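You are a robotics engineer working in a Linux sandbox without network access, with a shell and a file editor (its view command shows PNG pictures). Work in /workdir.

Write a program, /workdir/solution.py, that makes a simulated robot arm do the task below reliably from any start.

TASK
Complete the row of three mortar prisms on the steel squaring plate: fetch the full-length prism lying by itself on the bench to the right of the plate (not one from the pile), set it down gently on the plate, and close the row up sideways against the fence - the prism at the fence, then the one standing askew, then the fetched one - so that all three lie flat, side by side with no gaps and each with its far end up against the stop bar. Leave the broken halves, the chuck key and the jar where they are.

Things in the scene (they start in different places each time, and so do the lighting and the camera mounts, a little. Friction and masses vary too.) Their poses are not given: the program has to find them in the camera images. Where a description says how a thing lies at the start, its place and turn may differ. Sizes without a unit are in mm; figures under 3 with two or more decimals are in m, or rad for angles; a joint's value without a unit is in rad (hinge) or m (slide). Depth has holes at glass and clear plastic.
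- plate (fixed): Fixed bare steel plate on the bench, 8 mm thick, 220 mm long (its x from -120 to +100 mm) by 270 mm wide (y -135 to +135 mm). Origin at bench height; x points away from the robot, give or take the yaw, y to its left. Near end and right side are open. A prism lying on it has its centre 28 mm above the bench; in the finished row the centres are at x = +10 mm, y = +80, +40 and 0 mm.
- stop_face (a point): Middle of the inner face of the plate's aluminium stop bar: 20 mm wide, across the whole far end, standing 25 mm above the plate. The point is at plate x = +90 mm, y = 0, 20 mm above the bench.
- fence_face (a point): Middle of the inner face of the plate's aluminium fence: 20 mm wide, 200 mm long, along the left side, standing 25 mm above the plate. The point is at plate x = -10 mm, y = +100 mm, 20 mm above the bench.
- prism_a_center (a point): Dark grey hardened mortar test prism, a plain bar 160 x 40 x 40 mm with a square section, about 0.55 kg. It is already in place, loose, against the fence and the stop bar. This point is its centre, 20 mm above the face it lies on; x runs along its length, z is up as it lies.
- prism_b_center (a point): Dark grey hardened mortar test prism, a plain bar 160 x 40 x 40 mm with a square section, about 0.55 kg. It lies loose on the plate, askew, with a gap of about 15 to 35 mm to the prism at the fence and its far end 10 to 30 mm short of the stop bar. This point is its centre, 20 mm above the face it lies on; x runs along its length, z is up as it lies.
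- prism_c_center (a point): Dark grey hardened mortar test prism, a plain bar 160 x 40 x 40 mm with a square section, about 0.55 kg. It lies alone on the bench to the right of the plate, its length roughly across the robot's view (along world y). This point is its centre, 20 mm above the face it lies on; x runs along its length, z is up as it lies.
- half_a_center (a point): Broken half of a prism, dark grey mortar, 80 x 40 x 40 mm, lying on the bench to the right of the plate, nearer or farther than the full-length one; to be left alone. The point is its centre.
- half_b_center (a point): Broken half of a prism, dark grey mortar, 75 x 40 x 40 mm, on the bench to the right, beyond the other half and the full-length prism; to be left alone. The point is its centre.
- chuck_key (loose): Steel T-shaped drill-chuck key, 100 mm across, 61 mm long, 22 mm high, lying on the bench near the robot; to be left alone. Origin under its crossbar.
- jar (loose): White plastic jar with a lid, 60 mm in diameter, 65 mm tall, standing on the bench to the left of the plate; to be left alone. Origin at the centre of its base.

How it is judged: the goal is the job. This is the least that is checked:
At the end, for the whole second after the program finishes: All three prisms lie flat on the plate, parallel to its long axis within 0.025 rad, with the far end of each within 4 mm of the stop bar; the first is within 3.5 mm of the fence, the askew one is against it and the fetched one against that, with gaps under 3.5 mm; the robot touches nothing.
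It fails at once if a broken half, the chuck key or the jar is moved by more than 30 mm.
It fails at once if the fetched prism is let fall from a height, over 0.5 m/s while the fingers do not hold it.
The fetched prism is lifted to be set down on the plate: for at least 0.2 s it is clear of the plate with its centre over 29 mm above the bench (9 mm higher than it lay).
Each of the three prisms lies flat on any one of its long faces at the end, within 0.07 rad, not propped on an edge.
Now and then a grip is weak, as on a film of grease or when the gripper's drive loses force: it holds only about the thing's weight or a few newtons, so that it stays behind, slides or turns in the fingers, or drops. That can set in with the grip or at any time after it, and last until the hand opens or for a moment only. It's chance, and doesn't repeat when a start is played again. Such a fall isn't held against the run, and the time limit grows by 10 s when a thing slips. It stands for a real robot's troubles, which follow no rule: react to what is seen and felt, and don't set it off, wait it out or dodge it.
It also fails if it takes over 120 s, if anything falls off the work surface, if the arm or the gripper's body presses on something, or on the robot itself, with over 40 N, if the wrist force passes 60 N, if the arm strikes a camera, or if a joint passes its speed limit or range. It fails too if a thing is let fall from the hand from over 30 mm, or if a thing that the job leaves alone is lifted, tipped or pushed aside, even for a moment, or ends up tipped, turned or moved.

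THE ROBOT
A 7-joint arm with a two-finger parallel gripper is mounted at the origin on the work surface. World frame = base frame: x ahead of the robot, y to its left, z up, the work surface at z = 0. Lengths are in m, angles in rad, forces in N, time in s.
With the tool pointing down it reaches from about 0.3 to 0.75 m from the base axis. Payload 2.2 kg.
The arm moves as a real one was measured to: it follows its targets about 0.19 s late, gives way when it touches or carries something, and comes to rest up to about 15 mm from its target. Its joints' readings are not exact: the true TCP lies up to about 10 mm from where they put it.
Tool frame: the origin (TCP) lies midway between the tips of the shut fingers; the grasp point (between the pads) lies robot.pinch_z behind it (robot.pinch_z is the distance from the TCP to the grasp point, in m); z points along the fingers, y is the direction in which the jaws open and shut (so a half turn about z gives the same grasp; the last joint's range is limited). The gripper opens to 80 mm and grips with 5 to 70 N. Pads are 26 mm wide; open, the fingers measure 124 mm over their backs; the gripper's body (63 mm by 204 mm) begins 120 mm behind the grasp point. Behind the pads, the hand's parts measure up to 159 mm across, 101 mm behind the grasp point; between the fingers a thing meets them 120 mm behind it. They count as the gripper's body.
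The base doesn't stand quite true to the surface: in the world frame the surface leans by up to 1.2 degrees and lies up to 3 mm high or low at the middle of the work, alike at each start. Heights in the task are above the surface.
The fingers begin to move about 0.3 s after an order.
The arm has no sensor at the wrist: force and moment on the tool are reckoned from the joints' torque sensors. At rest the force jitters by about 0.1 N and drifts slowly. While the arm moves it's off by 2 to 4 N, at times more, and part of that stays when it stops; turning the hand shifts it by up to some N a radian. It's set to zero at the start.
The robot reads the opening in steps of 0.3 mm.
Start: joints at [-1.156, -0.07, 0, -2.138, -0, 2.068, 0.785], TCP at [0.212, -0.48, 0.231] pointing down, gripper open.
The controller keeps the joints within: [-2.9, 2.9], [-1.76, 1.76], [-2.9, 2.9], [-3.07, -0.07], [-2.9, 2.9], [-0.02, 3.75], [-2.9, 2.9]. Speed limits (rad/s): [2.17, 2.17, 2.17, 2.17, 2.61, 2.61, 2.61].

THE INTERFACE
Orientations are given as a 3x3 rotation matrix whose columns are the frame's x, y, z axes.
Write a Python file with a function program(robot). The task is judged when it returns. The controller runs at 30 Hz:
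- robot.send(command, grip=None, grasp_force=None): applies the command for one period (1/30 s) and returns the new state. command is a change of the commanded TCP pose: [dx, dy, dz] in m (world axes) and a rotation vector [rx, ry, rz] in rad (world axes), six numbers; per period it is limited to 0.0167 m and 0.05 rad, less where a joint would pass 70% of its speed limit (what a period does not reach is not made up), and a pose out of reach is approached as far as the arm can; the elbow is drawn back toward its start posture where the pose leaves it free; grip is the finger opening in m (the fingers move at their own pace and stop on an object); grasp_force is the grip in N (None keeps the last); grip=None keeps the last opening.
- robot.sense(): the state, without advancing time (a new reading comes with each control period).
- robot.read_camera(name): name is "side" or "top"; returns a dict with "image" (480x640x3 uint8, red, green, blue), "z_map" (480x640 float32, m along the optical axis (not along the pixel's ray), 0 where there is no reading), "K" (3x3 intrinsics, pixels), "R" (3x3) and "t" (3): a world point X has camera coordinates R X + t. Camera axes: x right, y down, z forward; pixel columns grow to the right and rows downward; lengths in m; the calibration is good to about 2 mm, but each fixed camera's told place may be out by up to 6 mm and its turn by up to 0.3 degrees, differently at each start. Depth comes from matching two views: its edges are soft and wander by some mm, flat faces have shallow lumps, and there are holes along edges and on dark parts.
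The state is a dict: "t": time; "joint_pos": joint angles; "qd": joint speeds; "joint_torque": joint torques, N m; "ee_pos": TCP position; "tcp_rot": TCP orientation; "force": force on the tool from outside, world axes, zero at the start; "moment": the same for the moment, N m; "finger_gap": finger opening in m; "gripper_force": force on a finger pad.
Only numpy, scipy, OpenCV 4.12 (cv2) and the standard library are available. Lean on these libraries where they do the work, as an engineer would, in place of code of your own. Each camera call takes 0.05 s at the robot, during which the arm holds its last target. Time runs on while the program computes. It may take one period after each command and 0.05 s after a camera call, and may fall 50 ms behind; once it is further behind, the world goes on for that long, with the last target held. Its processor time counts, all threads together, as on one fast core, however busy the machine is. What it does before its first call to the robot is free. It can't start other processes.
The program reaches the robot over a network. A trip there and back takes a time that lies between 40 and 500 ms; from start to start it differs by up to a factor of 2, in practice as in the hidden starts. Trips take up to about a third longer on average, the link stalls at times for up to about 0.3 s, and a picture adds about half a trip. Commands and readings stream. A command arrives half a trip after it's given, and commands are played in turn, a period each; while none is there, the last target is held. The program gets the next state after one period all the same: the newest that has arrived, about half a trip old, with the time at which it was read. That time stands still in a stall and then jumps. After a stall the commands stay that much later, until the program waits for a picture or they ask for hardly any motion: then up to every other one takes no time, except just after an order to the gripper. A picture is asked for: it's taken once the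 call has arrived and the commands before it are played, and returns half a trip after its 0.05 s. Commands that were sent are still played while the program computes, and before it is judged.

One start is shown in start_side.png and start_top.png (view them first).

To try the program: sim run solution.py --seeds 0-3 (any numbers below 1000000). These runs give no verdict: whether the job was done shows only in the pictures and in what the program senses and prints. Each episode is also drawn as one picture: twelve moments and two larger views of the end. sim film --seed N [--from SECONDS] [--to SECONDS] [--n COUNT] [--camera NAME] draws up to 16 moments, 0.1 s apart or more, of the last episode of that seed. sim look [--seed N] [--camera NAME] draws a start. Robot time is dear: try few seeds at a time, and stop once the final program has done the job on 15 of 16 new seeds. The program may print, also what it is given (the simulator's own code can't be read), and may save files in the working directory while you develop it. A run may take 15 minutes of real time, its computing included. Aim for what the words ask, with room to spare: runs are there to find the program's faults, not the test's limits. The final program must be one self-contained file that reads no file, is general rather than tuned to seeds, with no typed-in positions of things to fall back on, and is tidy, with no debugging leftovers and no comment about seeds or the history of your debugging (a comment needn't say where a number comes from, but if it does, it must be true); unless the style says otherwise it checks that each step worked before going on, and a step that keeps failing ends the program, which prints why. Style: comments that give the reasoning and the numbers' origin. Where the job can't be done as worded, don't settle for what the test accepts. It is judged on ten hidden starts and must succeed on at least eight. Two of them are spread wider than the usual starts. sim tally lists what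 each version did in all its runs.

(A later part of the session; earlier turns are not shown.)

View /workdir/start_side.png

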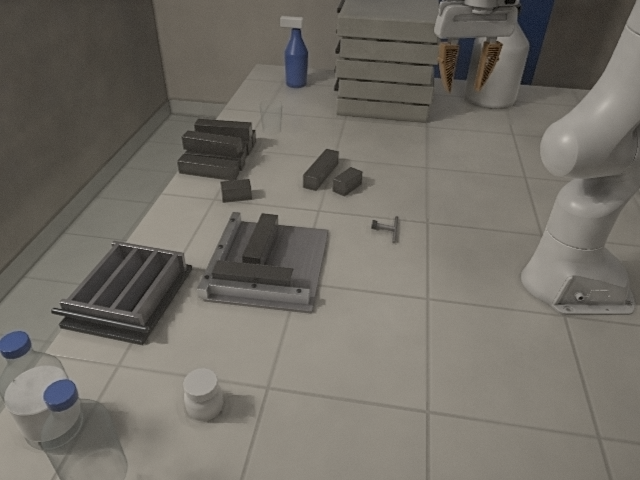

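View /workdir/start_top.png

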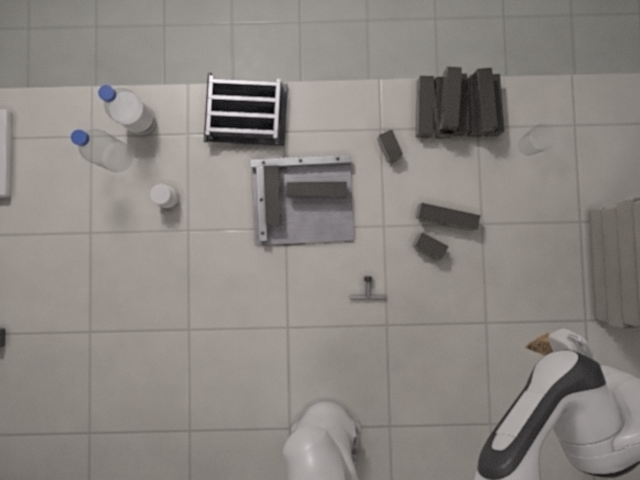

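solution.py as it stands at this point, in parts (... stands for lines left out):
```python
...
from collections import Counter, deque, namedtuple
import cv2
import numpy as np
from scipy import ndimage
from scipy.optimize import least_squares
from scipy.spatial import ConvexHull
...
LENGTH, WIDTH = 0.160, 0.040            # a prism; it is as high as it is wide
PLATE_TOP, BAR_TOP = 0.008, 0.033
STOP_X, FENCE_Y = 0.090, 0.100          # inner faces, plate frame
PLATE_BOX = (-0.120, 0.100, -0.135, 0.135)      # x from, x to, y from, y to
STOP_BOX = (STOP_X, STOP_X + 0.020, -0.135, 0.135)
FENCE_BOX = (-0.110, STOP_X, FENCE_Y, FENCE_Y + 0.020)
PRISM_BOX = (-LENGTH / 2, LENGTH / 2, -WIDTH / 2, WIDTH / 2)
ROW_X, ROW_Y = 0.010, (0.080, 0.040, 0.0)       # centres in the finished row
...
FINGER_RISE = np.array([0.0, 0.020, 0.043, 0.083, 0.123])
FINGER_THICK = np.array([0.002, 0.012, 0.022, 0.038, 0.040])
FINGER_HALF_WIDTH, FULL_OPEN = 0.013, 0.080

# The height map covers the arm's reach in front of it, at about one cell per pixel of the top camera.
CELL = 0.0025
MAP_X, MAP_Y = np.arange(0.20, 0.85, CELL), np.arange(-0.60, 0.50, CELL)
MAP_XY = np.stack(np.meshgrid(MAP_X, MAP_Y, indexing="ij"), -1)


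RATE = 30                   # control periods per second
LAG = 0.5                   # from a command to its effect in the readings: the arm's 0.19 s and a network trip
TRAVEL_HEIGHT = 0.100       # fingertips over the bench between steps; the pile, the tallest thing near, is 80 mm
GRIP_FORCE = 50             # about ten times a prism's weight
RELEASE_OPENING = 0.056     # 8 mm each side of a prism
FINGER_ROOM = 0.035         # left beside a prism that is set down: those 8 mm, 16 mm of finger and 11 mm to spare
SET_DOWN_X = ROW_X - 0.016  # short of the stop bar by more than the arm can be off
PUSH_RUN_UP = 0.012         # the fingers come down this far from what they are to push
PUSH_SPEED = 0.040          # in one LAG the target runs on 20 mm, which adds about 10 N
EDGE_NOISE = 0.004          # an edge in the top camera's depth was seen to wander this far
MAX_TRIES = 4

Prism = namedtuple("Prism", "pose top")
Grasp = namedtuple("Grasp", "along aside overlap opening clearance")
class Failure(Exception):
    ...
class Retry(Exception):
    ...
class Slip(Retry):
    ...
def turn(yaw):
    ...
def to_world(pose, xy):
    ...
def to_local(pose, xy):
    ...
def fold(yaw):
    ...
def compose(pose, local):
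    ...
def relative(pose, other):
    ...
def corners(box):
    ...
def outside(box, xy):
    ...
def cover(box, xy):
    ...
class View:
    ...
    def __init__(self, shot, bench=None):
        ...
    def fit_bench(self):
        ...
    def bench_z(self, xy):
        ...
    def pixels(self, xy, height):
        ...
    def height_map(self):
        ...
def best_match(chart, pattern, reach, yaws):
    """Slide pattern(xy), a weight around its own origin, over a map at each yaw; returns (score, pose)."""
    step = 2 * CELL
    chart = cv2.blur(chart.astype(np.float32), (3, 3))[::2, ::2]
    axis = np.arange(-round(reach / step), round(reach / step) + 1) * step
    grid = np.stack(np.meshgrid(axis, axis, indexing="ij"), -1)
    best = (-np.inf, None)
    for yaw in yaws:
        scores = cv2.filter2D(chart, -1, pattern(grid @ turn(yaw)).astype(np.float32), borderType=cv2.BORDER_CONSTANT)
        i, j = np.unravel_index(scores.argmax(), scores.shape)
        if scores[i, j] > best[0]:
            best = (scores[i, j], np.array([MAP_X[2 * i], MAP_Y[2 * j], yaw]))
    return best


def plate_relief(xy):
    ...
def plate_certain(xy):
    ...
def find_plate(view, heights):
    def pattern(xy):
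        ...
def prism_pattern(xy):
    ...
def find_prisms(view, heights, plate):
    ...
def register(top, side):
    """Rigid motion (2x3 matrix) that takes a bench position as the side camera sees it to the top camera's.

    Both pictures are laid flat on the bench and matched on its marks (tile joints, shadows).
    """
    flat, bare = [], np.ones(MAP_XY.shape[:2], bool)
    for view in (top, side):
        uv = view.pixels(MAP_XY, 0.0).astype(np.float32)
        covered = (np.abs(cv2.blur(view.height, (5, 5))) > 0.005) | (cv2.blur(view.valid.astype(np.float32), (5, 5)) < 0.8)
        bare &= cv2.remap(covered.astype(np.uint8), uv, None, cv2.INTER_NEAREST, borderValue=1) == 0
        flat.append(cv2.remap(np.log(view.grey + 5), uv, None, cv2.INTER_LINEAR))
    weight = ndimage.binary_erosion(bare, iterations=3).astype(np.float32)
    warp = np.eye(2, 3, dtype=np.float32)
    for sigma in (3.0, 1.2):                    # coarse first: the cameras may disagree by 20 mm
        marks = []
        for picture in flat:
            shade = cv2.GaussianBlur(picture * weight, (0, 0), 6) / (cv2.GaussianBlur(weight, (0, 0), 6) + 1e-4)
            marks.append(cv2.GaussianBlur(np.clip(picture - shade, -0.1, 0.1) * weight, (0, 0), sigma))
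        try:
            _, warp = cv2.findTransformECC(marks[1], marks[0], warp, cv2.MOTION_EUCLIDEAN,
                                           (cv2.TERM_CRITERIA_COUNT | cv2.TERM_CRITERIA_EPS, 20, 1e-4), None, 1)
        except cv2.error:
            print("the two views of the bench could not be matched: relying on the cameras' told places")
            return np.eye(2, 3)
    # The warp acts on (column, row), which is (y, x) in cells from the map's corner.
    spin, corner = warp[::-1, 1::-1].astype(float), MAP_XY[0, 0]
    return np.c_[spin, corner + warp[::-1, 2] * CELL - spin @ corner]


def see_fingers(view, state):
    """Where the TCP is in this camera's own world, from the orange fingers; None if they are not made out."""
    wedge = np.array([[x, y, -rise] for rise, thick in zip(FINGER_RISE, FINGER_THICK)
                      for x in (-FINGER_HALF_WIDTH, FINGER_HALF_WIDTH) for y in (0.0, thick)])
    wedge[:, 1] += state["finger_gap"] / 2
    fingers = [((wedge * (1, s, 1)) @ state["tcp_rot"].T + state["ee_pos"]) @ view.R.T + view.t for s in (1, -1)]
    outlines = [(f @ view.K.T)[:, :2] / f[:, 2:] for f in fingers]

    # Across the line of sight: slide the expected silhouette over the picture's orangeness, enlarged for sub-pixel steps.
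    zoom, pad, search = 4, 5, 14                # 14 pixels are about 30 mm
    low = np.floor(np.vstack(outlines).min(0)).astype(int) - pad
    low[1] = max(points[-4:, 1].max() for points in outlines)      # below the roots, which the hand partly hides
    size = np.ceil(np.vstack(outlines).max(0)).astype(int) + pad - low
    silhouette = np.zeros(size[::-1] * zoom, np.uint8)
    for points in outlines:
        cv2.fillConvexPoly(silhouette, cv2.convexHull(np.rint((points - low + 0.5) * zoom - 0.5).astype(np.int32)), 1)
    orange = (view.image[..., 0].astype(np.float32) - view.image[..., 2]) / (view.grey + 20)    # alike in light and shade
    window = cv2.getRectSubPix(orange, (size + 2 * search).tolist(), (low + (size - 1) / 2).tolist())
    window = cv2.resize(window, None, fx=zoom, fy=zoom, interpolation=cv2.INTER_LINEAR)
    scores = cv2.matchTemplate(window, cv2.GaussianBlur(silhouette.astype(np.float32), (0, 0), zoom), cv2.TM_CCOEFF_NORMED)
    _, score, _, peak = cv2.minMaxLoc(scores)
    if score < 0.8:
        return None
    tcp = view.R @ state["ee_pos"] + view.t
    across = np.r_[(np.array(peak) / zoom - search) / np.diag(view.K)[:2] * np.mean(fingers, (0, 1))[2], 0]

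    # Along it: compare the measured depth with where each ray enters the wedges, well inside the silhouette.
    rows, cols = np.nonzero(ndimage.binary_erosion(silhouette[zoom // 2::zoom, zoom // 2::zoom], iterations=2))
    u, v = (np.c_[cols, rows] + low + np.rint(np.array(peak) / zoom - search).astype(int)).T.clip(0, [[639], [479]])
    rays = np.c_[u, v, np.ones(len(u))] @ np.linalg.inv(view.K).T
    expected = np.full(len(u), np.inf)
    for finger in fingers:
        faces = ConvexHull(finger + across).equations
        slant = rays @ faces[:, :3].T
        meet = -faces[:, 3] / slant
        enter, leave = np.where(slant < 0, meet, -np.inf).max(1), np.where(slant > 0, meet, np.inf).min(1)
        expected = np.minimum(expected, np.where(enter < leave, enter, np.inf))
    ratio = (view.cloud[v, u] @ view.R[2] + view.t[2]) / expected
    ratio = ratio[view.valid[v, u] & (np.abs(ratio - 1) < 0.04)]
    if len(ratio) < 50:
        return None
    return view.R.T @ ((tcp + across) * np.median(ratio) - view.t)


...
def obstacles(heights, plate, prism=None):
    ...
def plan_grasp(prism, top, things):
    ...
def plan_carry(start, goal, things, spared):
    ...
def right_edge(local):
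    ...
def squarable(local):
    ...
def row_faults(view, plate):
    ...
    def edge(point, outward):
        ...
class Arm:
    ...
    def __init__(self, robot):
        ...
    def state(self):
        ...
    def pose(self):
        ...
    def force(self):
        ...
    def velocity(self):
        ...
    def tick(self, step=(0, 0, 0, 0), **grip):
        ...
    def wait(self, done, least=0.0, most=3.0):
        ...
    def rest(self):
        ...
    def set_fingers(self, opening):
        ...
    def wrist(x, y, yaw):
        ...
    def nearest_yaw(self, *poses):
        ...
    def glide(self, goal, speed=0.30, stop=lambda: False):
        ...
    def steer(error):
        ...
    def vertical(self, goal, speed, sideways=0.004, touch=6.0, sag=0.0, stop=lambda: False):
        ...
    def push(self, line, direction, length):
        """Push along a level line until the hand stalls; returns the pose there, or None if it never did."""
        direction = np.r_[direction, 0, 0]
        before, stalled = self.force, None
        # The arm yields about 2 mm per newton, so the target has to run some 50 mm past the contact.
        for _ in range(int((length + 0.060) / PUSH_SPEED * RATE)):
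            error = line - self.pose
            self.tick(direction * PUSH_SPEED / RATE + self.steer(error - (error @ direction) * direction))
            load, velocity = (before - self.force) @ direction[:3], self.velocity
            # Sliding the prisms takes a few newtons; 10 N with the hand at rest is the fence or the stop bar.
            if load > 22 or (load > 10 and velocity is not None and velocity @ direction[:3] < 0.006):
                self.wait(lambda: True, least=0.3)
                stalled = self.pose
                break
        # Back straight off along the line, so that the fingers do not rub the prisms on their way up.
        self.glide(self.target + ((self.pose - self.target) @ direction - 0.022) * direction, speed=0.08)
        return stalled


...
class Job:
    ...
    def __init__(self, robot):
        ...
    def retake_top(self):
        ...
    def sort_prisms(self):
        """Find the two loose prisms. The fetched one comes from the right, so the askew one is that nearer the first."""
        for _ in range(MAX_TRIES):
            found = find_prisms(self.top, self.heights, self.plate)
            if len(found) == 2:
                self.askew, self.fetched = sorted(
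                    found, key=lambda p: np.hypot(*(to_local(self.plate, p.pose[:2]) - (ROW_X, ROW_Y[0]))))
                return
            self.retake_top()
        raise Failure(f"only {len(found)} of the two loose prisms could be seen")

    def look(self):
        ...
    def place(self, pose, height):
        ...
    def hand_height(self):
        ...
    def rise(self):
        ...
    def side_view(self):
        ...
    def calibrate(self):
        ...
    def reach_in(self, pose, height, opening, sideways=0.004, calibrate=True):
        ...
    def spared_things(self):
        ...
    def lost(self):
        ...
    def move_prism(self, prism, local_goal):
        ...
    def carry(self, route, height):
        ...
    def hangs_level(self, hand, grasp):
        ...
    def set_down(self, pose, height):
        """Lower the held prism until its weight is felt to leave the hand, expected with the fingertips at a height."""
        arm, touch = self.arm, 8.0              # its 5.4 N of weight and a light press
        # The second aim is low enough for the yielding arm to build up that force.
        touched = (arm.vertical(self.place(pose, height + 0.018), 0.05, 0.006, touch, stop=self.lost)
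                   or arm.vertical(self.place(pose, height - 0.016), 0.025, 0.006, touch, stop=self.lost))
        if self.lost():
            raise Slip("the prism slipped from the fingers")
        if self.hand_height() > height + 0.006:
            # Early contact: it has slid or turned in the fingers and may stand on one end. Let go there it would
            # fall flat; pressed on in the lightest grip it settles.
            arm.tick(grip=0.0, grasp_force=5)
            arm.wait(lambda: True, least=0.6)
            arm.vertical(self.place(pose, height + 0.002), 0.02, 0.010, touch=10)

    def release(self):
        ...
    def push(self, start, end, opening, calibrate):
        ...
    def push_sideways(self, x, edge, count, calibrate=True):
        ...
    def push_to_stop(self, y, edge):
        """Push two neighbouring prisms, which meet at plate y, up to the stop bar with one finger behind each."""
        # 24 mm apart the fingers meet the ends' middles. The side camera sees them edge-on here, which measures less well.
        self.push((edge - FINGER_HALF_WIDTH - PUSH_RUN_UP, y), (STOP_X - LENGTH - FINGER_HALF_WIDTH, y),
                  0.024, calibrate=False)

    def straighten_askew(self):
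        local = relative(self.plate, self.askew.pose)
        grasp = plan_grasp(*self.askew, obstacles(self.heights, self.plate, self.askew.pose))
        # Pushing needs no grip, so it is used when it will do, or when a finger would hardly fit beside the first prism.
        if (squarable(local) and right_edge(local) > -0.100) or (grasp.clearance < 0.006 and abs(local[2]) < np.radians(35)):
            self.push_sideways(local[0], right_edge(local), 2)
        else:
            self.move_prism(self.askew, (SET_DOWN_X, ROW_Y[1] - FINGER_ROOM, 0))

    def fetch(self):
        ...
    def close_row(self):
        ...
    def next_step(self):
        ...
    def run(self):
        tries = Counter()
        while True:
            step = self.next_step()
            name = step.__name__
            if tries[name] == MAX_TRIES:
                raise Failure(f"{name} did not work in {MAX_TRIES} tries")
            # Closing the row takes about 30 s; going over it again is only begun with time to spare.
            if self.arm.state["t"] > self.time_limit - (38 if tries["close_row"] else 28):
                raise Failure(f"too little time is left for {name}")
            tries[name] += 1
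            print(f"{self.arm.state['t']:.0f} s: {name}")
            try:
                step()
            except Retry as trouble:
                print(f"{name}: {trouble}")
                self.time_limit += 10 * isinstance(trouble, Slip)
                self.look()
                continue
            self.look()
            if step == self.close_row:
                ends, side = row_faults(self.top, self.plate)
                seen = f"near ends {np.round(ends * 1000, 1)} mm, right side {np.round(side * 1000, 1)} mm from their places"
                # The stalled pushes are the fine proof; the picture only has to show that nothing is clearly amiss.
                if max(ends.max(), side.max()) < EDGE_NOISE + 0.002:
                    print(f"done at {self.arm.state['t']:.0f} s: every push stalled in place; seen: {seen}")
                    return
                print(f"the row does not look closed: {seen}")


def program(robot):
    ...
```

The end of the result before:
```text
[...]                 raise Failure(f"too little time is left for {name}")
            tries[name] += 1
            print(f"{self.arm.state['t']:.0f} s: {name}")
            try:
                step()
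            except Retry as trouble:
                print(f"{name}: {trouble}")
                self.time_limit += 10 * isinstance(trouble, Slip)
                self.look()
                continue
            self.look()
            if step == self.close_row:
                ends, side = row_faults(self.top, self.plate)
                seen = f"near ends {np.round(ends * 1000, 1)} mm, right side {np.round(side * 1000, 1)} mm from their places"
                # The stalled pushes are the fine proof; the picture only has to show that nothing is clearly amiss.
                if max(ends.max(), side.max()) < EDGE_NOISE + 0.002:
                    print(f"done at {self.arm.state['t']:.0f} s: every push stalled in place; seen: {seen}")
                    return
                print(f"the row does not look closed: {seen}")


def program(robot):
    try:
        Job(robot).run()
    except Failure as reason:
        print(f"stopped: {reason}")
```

```bash
cd /workdir; python3 - <<'E'
s=open('solution.py').read()
def rep(a,b):
    global s
    assert s.count(a)==1,(s.count(a),a); s=s.replace(a,b)
rep('''        touched = (arm.vertical(self.place(pose, height + 0.018), 0.05, 0.006, touch, stop=self.lost)
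                   or arm.vertical(self.place(pose, height - 0.016), 0.025, 0.006, touch, stop=self.lost))
''','''        for aim, speed in ((height + 0.018, 0.05), (height - 0.016, 0.025)):
            if arm.vertical(self.place(pose, aim), speed, 0.006, touch, stop=self.lost):
                break
''')
rep("        # The second aim is low","        # The last stretch is slow, and its aim is low")
rep('''Let go there it would
            # fall flat; pressed on in the lightest grip it settles.''','''If let go now it
            # would topple, so it is pressed on down in the lightest grip, in which it can settle flat.''')
rep("so the target has to run some 50 mm past the contact.","and is seen late, so the target has to run well past the contact.")
rep("(length + 0.060)","(length + 0.090)")
rep("# about ten times a prism's weight","# N, about ten times a prism's weight")
rep("# short of the stop bar by more than the arm can be off","# short of the stop bar by more than a set-down can be off")
rep('''        # 24 mm apart the fingers meet the ends' middles. The side camera sees them edge-on here, which measures less well.
''','''        # 24 mm apart, the fingers meet the middles of the ends. The side camera sees them edge-on here and would
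        # measure them less well, so the correction from the sideways push is kept.
''')
rep('''        if (squarable(local) and right_edge(local) > -0.100) or (grasp.clearance < 0.006 and abs(local[2]) < np.radians(35)):
''','''        straight = squarable(local) and right_edge(local) > -0.100      # and the fingers stay over the plate
        hemmed_in = grasp.clearance < 0.006 and abs(local[2]) < np.radians(35)
        if straight or hemmed_in:
''')
rep('''                seen = f"near ends {np.round(ends * 1000, 1)} mm, right side {np.round(side * 1000, 1)} mm from their places"''','''                seen = f"near ends off by {np.round(ends * 1000, 1)} mm, right side by {np.round(side * 1000, 1)} mm"''')
rep('''        covered = (np.abs(cv2.blur(view.height, (5, 5))) > 0.005) | (cv2.blur(view.valid.astype(np.float32), (5, 5)) < 0.8)
''','''        covered = np.abs(cv2.blur(view.height, (5, 5))) > 0.005
        covered |= cv2.blur(view.valid.astype(np.float32), (5, 5)) < 0.8
''')
rep('''    orange = (view.image[..., 0].astype(np.float32) - view.image[..., 2]) / (view.grey + 20)    # alike in light and shade
''','''    # Dividing by the brightness makes it alike in light and shade.
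    orange = (view.image[..., 0].astype(np.float32) - view.image[..., 2]) / (view.grey + 20)
''')
rep('indexing="ij"), -1)\n\n\nRATE','indexing="ij"), -1)\n\nRATE')
rep("so the askew one is that nearer the first.","so the one nearer the fence is the askew one.") if False else None
rep('"""Find the two loose prisms. The fetched one comes from the right, so the askew one is that nearer the first."""','"""Find the two loose prisms; the one that lies nearer to the prism at the fence is the askew one."""')
open('solution.py','w').write(s)
E
python3 -m pyflakes solution.py; wc -l solution.py; sed -n 55,330p solution.py
```

```text
825 solution.py


class Failure(Exception):
    """The job cannot go on; the text says why."""


class Retry(Exception):
    """A step did not work, but may after another look."""


class Slip(Retry):
    """The grip did not hold."""


# ------------------------------------------------------------------------------------------------ geometry

def turn(yaw):
    c, s = np.cos(yaw), np.sin(yaw)
    return np.array([[c, -s], [s, c]])


def to_world(pose, xy):
    return np.asarray(xy) @ turn(pose[2]).T + pose[:2]


def to_local(pose, xy):
    return (np.asarray(xy) - pose[:2]) @ turn(pose[2])


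def fold(yaw):
    """A prism and a grasp are the same after half a turn: bring yaw into +-90 degrees."""
    return (yaw + np.pi / 2) % np.pi - np.pi / 2


def compose(pose, local):
    return np.array([*to_world(pose, local[:2]), pose[2] + local[2]])


def relative(pose, other):
    return np.array([*to_local(pose, other[:2]), fold(other[2] - pose[2])])


def corners(box):
    x0, x1, y0, y1 = box
    return np.array([[x0, y0], [x1, y0], [x1, y1], [x0, y1]])


def outside(box, xy):
    """Distance of points from a rectangle, negative inside it."""
    x0, x1, y0, y1 = box
    dx = np.maximum(x0 - xy[..., 0], xy[..., 0] - x1)
    dy = np.maximum(y0 - xy[..., 1], xy[..., 1] - y1)
    return np.where((dx > 0) & (dy > 0), np.hypot(dx, dy), np.maximum(dx, dy))


def cover(box, xy):
    """1 inside a rectangle and 0 outside, with an edge as soft as those in the depth images."""
    return 0.5 - 0.5 * np.tanh(outside(box, xy) / 0.003)


# -------------------------------------------------------------------------------------------------- seeing

class View:
    """One picture, with heights measured from the bench as this same camera sees it.

    That cancels both the lean of the bench and the error in the camera's told height.
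    """

    def __init__(self, shot, bench=None):
        self.K, self.R, self.t = shot["K"], shot["R"], shot["t"]
        self.image = shot["image"]
        self.grey = cv2.cvtColor(self.image, cv2.COLOR_RGB2GRAY).astype(np.float32)
        self.eye = -self.R.T @ self.t
        depth = shot["z_map"]
        v, u = np.indices(depth.shape, dtype=np.float32)
        rays = np.stack([u, v, np.ones_like(u)], -1) @ (self.R.T @ np.linalg.inv(self.K)).T.astype(np.float32)
        self.cloud = rays * depth[..., None] + self.eye.astype(np.float32)
        self.valid = depth > 0
        self.bench = self.fit_bench() if bench is None else bench
        self.height = np.where(self.valid, self.cloud[..., 2] - self.bench_z(self.cloud[..., :2]), 0).astype(np.float32)

    def fit_bench(self):
        """Plane z = a x + b y + c through the bench, shedding what stands on it in narrowing bands."""
        p = self.cloud[::4, ::4][self.valid[::4, ::4]].astype(float)
        p = p[outside((0.25, 0.72, -0.50, 0.45), p[:, :2]) < 0]
        terms, plane = np.c_[p[:, :2], np.ones(len(p))], np.zeros(3)
        for band in (0.025, 0.012, 0.006, 0.005, 0.005):
            near = np.abs(p[:, 2] - terms @ plane) < band
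            plane = np.linalg.lstsq(terms[near], p[near, 2], rcond=None)[0]
        return plane

    def bench_z(self, xy):
        return xy[..., 0] * self.bench[0] + xy[..., 1] * self.bench[1] + self.bench[2]

    def pixels(self, xy, height):
        """Where points at a height over the bench appear in the picture."""
        p = np.concatenate([xy, (self.bench_z(xy) + height)[..., None]], -1)
        p = (p @ self.R.T + self.t) @ self.K.T
        return p[..., :2] / p[..., 2:]

    def height_map(self):
        """Heights on the map grid, free of parallax at the level of the prisms' tops; holes are filled in."""
        uv = self.pixels(MAP_XY, WIDTH).astype(np.float32)
        known = self.valid.astype(np.float32)
        filled = cv2.blur(self.height, (5, 5)) / np.maximum(cv2.blur(known, (5, 5)), 1e-3)
        return cv2.remap(np.where(self.valid, self.height, filled), uv, None, cv2.INTER_LINEAR)


def best_match(chart, pattern, reach, yaws):
    """Slide pattern(xy), a weight around its own origin, over a map at each yaw; returns (score, pose)."""
    step = 2 * CELL
    chart = cv2.blur(chart.astype(np.float32), (3, 3))[::2, ::2]
    axis = np.arange(-round(reach / step), round(reach / step) + 1) * step
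    grid = np.stack(np.meshgrid(axis, axis, indexing="ij"), -1)
    best = (-np.inf, None)
    for yaw in yaws:
        scores = cv2.filter2D(chart, -1, pattern(grid @ turn(yaw)).astype(np.float32), borderType=cv2.BORDER_CONSTANT)
        i, j = np.unravel_index(scores.argmax(), scores.shape)
        if scores[i, j] > best[0]:
            best = (scores[i, j], np.array([MAP_X[2 * i], MAP_Y[2 * j], yaw]))
    return best


def plate_relief(xy):
    """Height of the plate with its two bars and the first prism, in the plate frame."""
    bars = np.minimum(cover(STOP_BOX, xy) + cover(FENCE_BOX, xy), 1)
    return (PLATE_TOP * cover(PLATE_BOX, xy) * (1 - bars) + BAR_TOP * bars
            + WIDTH * cover(PRISM_BOX, xy - (ROW_X, ROW_Y[0])))


def plate_certain(xy):
    """The part of the plate and its rim where the askew prism cannot be."""
    return (outside(PLATE_BOX, xy) < 0.025) & (outside((-0.140, STOP_X - 0.004, -0.150, 0.056), xy) > 0)


def find_plate(view, heights):
    def pattern(xy):
        # Zero-mean over the L of bars and its surround, so that a broad lump such as the pile scores nothing.
        relief, known = plate_relief(xy), plate_certain(xy) | (outside(STOP_BOX, xy) < 0.015)
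        return (relief - relief[known].mean()) * known

    _, pose = best_match(np.clip(heights, 0, 0.05), pattern, 0.21, np.radians(np.arange(-45, 46, 3)))
    use = view.valid & (np.abs(view.cloud[..., :2] - pose[:2]).max(-1) < 0.23)
    xy, seen = view.cloud[use][:, :2].astype(float), view.height[use]
    use = plate_certain(to_local(pose, xy))
    fit = least_squares(lambda p: plate_relief(to_local(p, xy[use])) - seen[use], pose,
                        loss="soft_l1", f_scale=0.004, x_scale=(1, 1, 10))
    if np.median(np.abs(fit.fun)) > 0.005:      # twice the depth noise
        raise Failure("nothing in the top view matches the plate")
    return fit.x


def prism_pattern(xy):
    """+1 spread over a prism's top and -1 over a 15 mm band around it."""
    gap = outside(PRISM_BOX, xy)
    top, band = gap < 0, (gap > 0.002) & (gap < 0.015)
    return top / top.sum() - band / band.sum()


def find_prisms(view, heights, plate):
    """Up to two full-length prisms, other than the one at the fence and those of the pile."""
    local = to_local(plate, MAP_XY)
    fixed = np.minimum.reduce([outside(STOP_BOX, local), outside(FENCE_BOX, local),
                               outside(PRISM_BOX, local - (ROW_X, ROW_Y[0]))]) < 0.003
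    # The pile, the mould, the jar and the arm all rise above a single prism; they go with all that adjoins them.
    raised = cv2.blur(heights, (3, 3)) > 0.026
    labels, _ = ndimage.label(cv2.dilate(raised.astype(np.uint8), np.ones((5, 5), np.uint8)))
    high = ndimage.binary_erosion(heights > 0.065, iterations=2)
    clutter = np.isin(labels, labels[high]) & (outside(PLATE_BOX, local) > 0.020)
    # Only what lies on the plate or to the right of its fence counts.
    # Things from 34 mm high count in full, so that prisms on the bench and on the plate look alike.
    chart = np.clip((heights - 0.018) / 0.016, 0, 1) * ~(fixed | clutter) * (local[..., 1] < FENCE_Y)
    found = []
    for _ in range(5):                          # two prisms, two halves and one to spare
        score, pose = best_match(chart, prism_pattern, 0.10, np.radians(np.arange(-90, 90, 5)))
        if score < 0.35:                        # a prism with a neighbour all along one side still scores over 0.5
            break
        near = outside(PRISM_BOX, to_local(pose, MAP_XY)) < 0.012
        xy, seen = MAP_XY[near], chart[near]
        pose = least_squares(lambda p: cover(PRISM_BOX, to_local(p, xy)) - seen, pose, loss="soft_l1", f_scale=0.2,
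                             x_scale=(1, 1, 10), max_nfev=12).x
        own = to_local(pose, MAP_XY)
        # A whole prism is solid from end to end; a half, or two halves in line, leaves a low stretch.
        spine = (np.abs(own[..., 0]) < 0.072) & (np.abs(own[..., 1]) < 0.012)
        slices = ndimage.mean(chart[spine], (own[spine][:, 0] // 0.006).astype(int) + 12, np.arange(24))
        chart = chart * (outside(PRISM_BOX, own) > 0.003)
        if slices.min() > 0.6:
            found.append(Prism(pose, float(np.median(heights[spine]))))
        if len(found) == 2:
            break
    return found


def register(top, side):
    """Rigid motion (2x3 matrix) that takes a bench position as the side camera sees it to the top camera's.

    Both pictures are laid flat on the bench and matched on its marks (tile joints, shadows).
    """
    flat, bare = [], np.ones(MAP_XY.shape[:2], bool)
    for view in (top, side):
        uv = view.pixels(MAP_XY, 0.0).astype(np.float32)
        covered = np.abs(cv2.blur(view.height, (5, 5))) > 0.005
        covered |= cv2.blur(view.valid.astype(np.float32), (5, 5)) < 0.8
        bare &= cv2.remap(covered.astype(np.uint8), uv, None, cv2.INTER_NEAREST, borderValue=1) == 0
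        flat.append(cv2.remap(np.log(view.grey + 5), uv, None, cv2.INTER_LINEAR))
    weight = ndimage.binary_erosion(bare, iterations=3).astype(np.float32)
    warp = np.eye(2, 3, dtype=np.float32)
    for sigma in (3.0, 1.2):                    # coarse first: the cameras may disagree by 20 mm
        marks = []
        for picture in flat:
            shade = cv2.GaussianBlur(picture * weight, (0, 0), 6) / (cv2.GaussianBlur(weight, (0, 0), 6) + 1e-4)
            marks.append(cv2.GaussianBlur(np.clip(picture - shade, -0.1, 0.1) * weight, (0, 0), sigma))
        try:
            _, warp = cv2.findTransformECC(marks[1], marks[0], warp, cv2.MOTION_EUCLIDEAN,
                                           (cv2.TERM_CRITERIA_COUNT | cv2.TERM_CRITERIA_EPS, 20, 1e-4), None, 1)
        except cv2.error:
            print("the two views of the bench could not be matched: relying on the cameras' told places")
            return np.eye(2, 3)
    # The warp acts on (column, row), which is (y, x) in cells from the map's corner.
    spin, corner = warp[::-1, 1::-1].astype(float), MAP_XY[0, 0]
    return np.c_[spin, corner + warp[::-1, 2] * CELL - spin @ corner]


def see_fingers(view, state):
    """Where the TCP is in this camera's own world, from the orange fingers; None if they are not made out."""
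    wedge = np.array([[x, y, -rise] for rise, thick in zip(FINGER_RISE, FINGER_THICK)
                      for x in (-FINGER_HALF_WIDTH, FINGER_HALF_WIDTH) for y in (0.0, thick)])
    wedge[:, 1] += state["finger_gap"] / 2
    fingers = [((wedge * (1, s, 1)) @ state["tcp_rot"].T + state["ee_pos"]) @ view.R.T + view.t for s in (1, -1)]
    outlines = [(f @ view.K.T)[:, :2] / f[:, 2:] for f in fingers]

    # Across the line of sight: slide the expected silhouette over the picture's orangeness, enlarged for sub-pixel steps.
    zoom, pad, search = 4, 5, 14                # 14 pixels are about 30 mm
    low = np.floor(np.vstack(outlines).min(0)).astype(int) - pad
    low[1] = max(points[-4:, 1].max() for points in outlines)      # below the roots, which the hand partly hides
    size = np.ceil(np.vstack(outlines).max(0)).astype(int) + pad - low
    silhouette = np.zeros(size[::-1] * zoom, np.uint8)
    for points in outlines:
        cv2.fillConvexPoly(silhouette, cv2.convexHull(np.rint((points - low + 0.5) * zoom - 0.5).astype(np.int32)), 1)
    # Dividing by the brightness makes it alike in light and shade.
    orange = (view.image[..., 0].astype(np.float32) - view.image[..., 2]) / (view.grey + 20)
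    window = cv2.getRectSubPix(orange, (size + 2 * search).tolist(), (low + (size - 1) / 2).tolist())
    window = cv2.resize(window, None, fx=zoom, fy=zoom, interpolation=cv2.INTER_LINEAR)
    scores = cv2.matchTemplate(window, cv2.GaussianBlur(silhouette.astype(np.float32), (0, 0), zoom), cv2.TM_CCOEFF_NORMED)
    _, score, _, peak = cv2.minMaxLoc(scores)
    if score < 0.8:
        return None
    tcp = view.R @ state["ee_pos"] + view.t
    across = np.r_[(np.array(peak) / zoom - search) / np.diag(view.K)[:2] * np.mean(fingers, (0, 1))[2], 0]

    # Along it: compare the measured depth with where each ray enters the wedges, well inside the silhouette.
    rows, cols = np.nonzero(ndimage.binary_erosion(silhouette[zoom // 2::zoom, zoom // 2::zoom], iterations=2))
    u, v = (np.c_[cols, rows] + low + np.rint(np.array(peak) / zoom - search).astype(int)).T.clip(0, [[639], [479]])
    rays = np.c_[u, v, np.ones(len(u))] @ np.linalg.inv(view.K).T
    expected = np.full(len(u), np.inf)
    for finger in fingers:
        faces = ConvexHull(finger + across).equations
        slant = rays @ faces[:, :3].T
        meet = -faces[:, 3] / slant
        enter, leave = np.where(slant < 0, meet, -np.inf).max(1), np.where(slant > 0, meet, np.inf).min(1)
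        expected = np.minimum(expected, np.where(enter < leave, enter, np.inf))
    ratio = (view.cloud[v, u] @ view.R[2] + view.t[2]) / expected
    ratio = ratio[view.valid[v, u] & (np.abs(ratio - 1) < 0.04)]
    if len(ratio) < 50:
        return None
    return view.R.T @ ((tcp + across) * np.median(ratio) - view.t)


# ------------------------------------------------------------------------------------------------ planning

def obstacles(heights, plate, prism=None):
    """Height map of what stands on the bench or the plate (zero elsewhere), leaving out the given prism."""
    smooth = cv2.blur(heights, (3, 3))
    floor = PLATE_TOP * (outside(PLATE_BOX, to_local(plate, MAP_XY)) < 0.006)
    stands = smooth > floor + 0.007             # clear of the lumps in the depth image
    stands &= ~ndimage.binary_dilation(heights > 0.150, iterations=6)       # that is the parked arm
```

```bash
cd /workdir; sed -i 's/def find_prisms(view, heights, plate)/def find_prisms(heights, plate)/; s/find_prisms(self.top, self.heights/find_prisms(self.heights/' solution.py
python3 - <<'E'
s=open('solution.py').read()
s=s.replace("    # Across the line of sight: slide the expected silhouette over the picture's orangeness, enlarged for sub-pixel steps.","    # Across the line of sight: slide the expected silhouette over the picture's orangeness, both enlarged.")
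s=s.replace("    scores = cv2.matchTemplate(window, cv2.GaussianBlur(silhouette.astype(np.float32), (0, 0), zoom), cv2.TM_CCOEFF_NORMED)\n    _, score, _, peak = cv2.minMaxLoc(scores)","    template = cv2.GaussianBlur(silhouette.astype(np.float32), (0, 0), zoom)\n    _, score, _, peak = cv2.minMaxLoc(cv2.matchTemplate(window, template, cv2.TM_CCOEFF_NORMED))")
open('solution.py','w').write(s)
E
cat > t6.py <<'E'
import pickle,glob
src=open('solution.py').read().replace("        if len(found) == 2:\n            break\n","        L.append((round(float(score),2),round(slices.min(),2)))\n").replace("    if score < 0.8:","    F.append(round(score,2))\n    if score < 0.8:")
g={'L':[],'F':[]}; exec(src,g); globals().update(g)
bm=best_match
for f in glob.glob('data/r*.pkl'):
    log,pics=pickle.load(open(f,'rb'))
    v=View(pics[0][1]);H=v.height_map(); sc=[]
    def spy(c,p,r,y):
        o=bm(c,p,r,y); c2=c*(outside(PLATE_BOX,to_local(o[1],MAP_XY))>.02); sc.append(round(bm(c2,p,r,y)[0]/o[0],2)); return o
    g['best_match']=spy; pl=find_plate(v,H); g['best_match']=bm
    L.clear(); find_prisms(H,pl); F.clear(); sd=View(pics[1][1])
    for n,c,i in pics[2:-2]:
        if n=='side' and log[i][2]['finger_gap']>.045: see_fingers(View(c,sd.bench),log[i][2])
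    print(f,float(sc[0]),[(a,float(b)) for a,b in L],F)
E
python3 t6.py
```

```text
data/r136.pkl 0.5 [(0.9, 1.0), (0.89, 1.0), (0.46, 0.0), (0.43, 0.0)] [0.95, 0.95, 0.96]
data/r2943.pkl 0.5400000214576721 [(0.9, 1.0), (0.83, 1.0), (0.49, 0.0), (0.45, 0.0)] [0.95, 0.96]
data/r14847.pkl 0.44999998807907104 [(0.89, 1.0), (0.88, 1.0), (0.46, 0.0), (0.42, 0.0)] [0.94, 0.95, 0.95, 0.95]
data/r13928.pkl 0.5 [(0.89, 1.0), (0.86, 1.0), (0.46, 0.0), (0.42, 0.0)] [0.93, 0.93, 0.93, 0.91, 0.92]
data/r6646.pkl 0.49000000953674316 [(0.9, 1.0), (0.89, 1.0), (0.48, 0.0), (0.42, 0.0), (0.41, 0.0)] [0.93, 0.9, 0.92]
data/r23264.pkl 0.5099999904632568 [(0.9, 1.0), (0.88, 1.0), (0.47, 0.0), (0.46, 0.0)] [0.94, 0.96, 0.94]
data/r9755.pkl 0.47999998927116394 [(0.89, 1.0), (0.89, 1.0), (0.51, 0.65), (0.52, 0.71), (0.46, 0.0)] [0.9, 0.92]
data/r30023.pkl 0.4699999988079071 [(0.91, 1.0), (0.88, 1.0), (0.49, 0.0), (0.42, 0.0)] [0.95, 0.95]
data/r4494.pkl 0.5 [(0.93, 1.0), (0.9, 1.0), (0.48, 0.0), (0.45, 0.5), (0.48, 0.0)] [0.95, 0.95]
data/r19137.pkl 0.49000000953674316 [(0.92, 1.0), (0.89, 1.0), (0.47, 0.0), (0.41, nan)] [0.95, 0.97, 0.97, 0.97]
data/r21297.pkl 0.5 [(0.89, 1.0), (0.89, 1.0), (0.54, 0.38), (0.5, 0.63), (0.48, 0.0)] [0.94, 0.97, 0.93]
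data/r9667.pkl 0.4699999988079071 [(0.9, 1.0), (0.89, 1.0), (0.47, 0.68), (0.48, 0.61), (0.44, nan)] [0.96, 0.96, 0.96]
data/r10825.pkl 0.550000011920929 [(0.89, 1.0), (0.88, 1.0), (0.46, 0.51), (0.48, 0.7), (0.45, 0.0)] [0.97, 0.94, 0.93]
scipy/ndimage/_measurements.py:810: RuntimeWarning: invalid value encountered in divide
  return sum / np.asanyarray(count).astype(np.float64)
```

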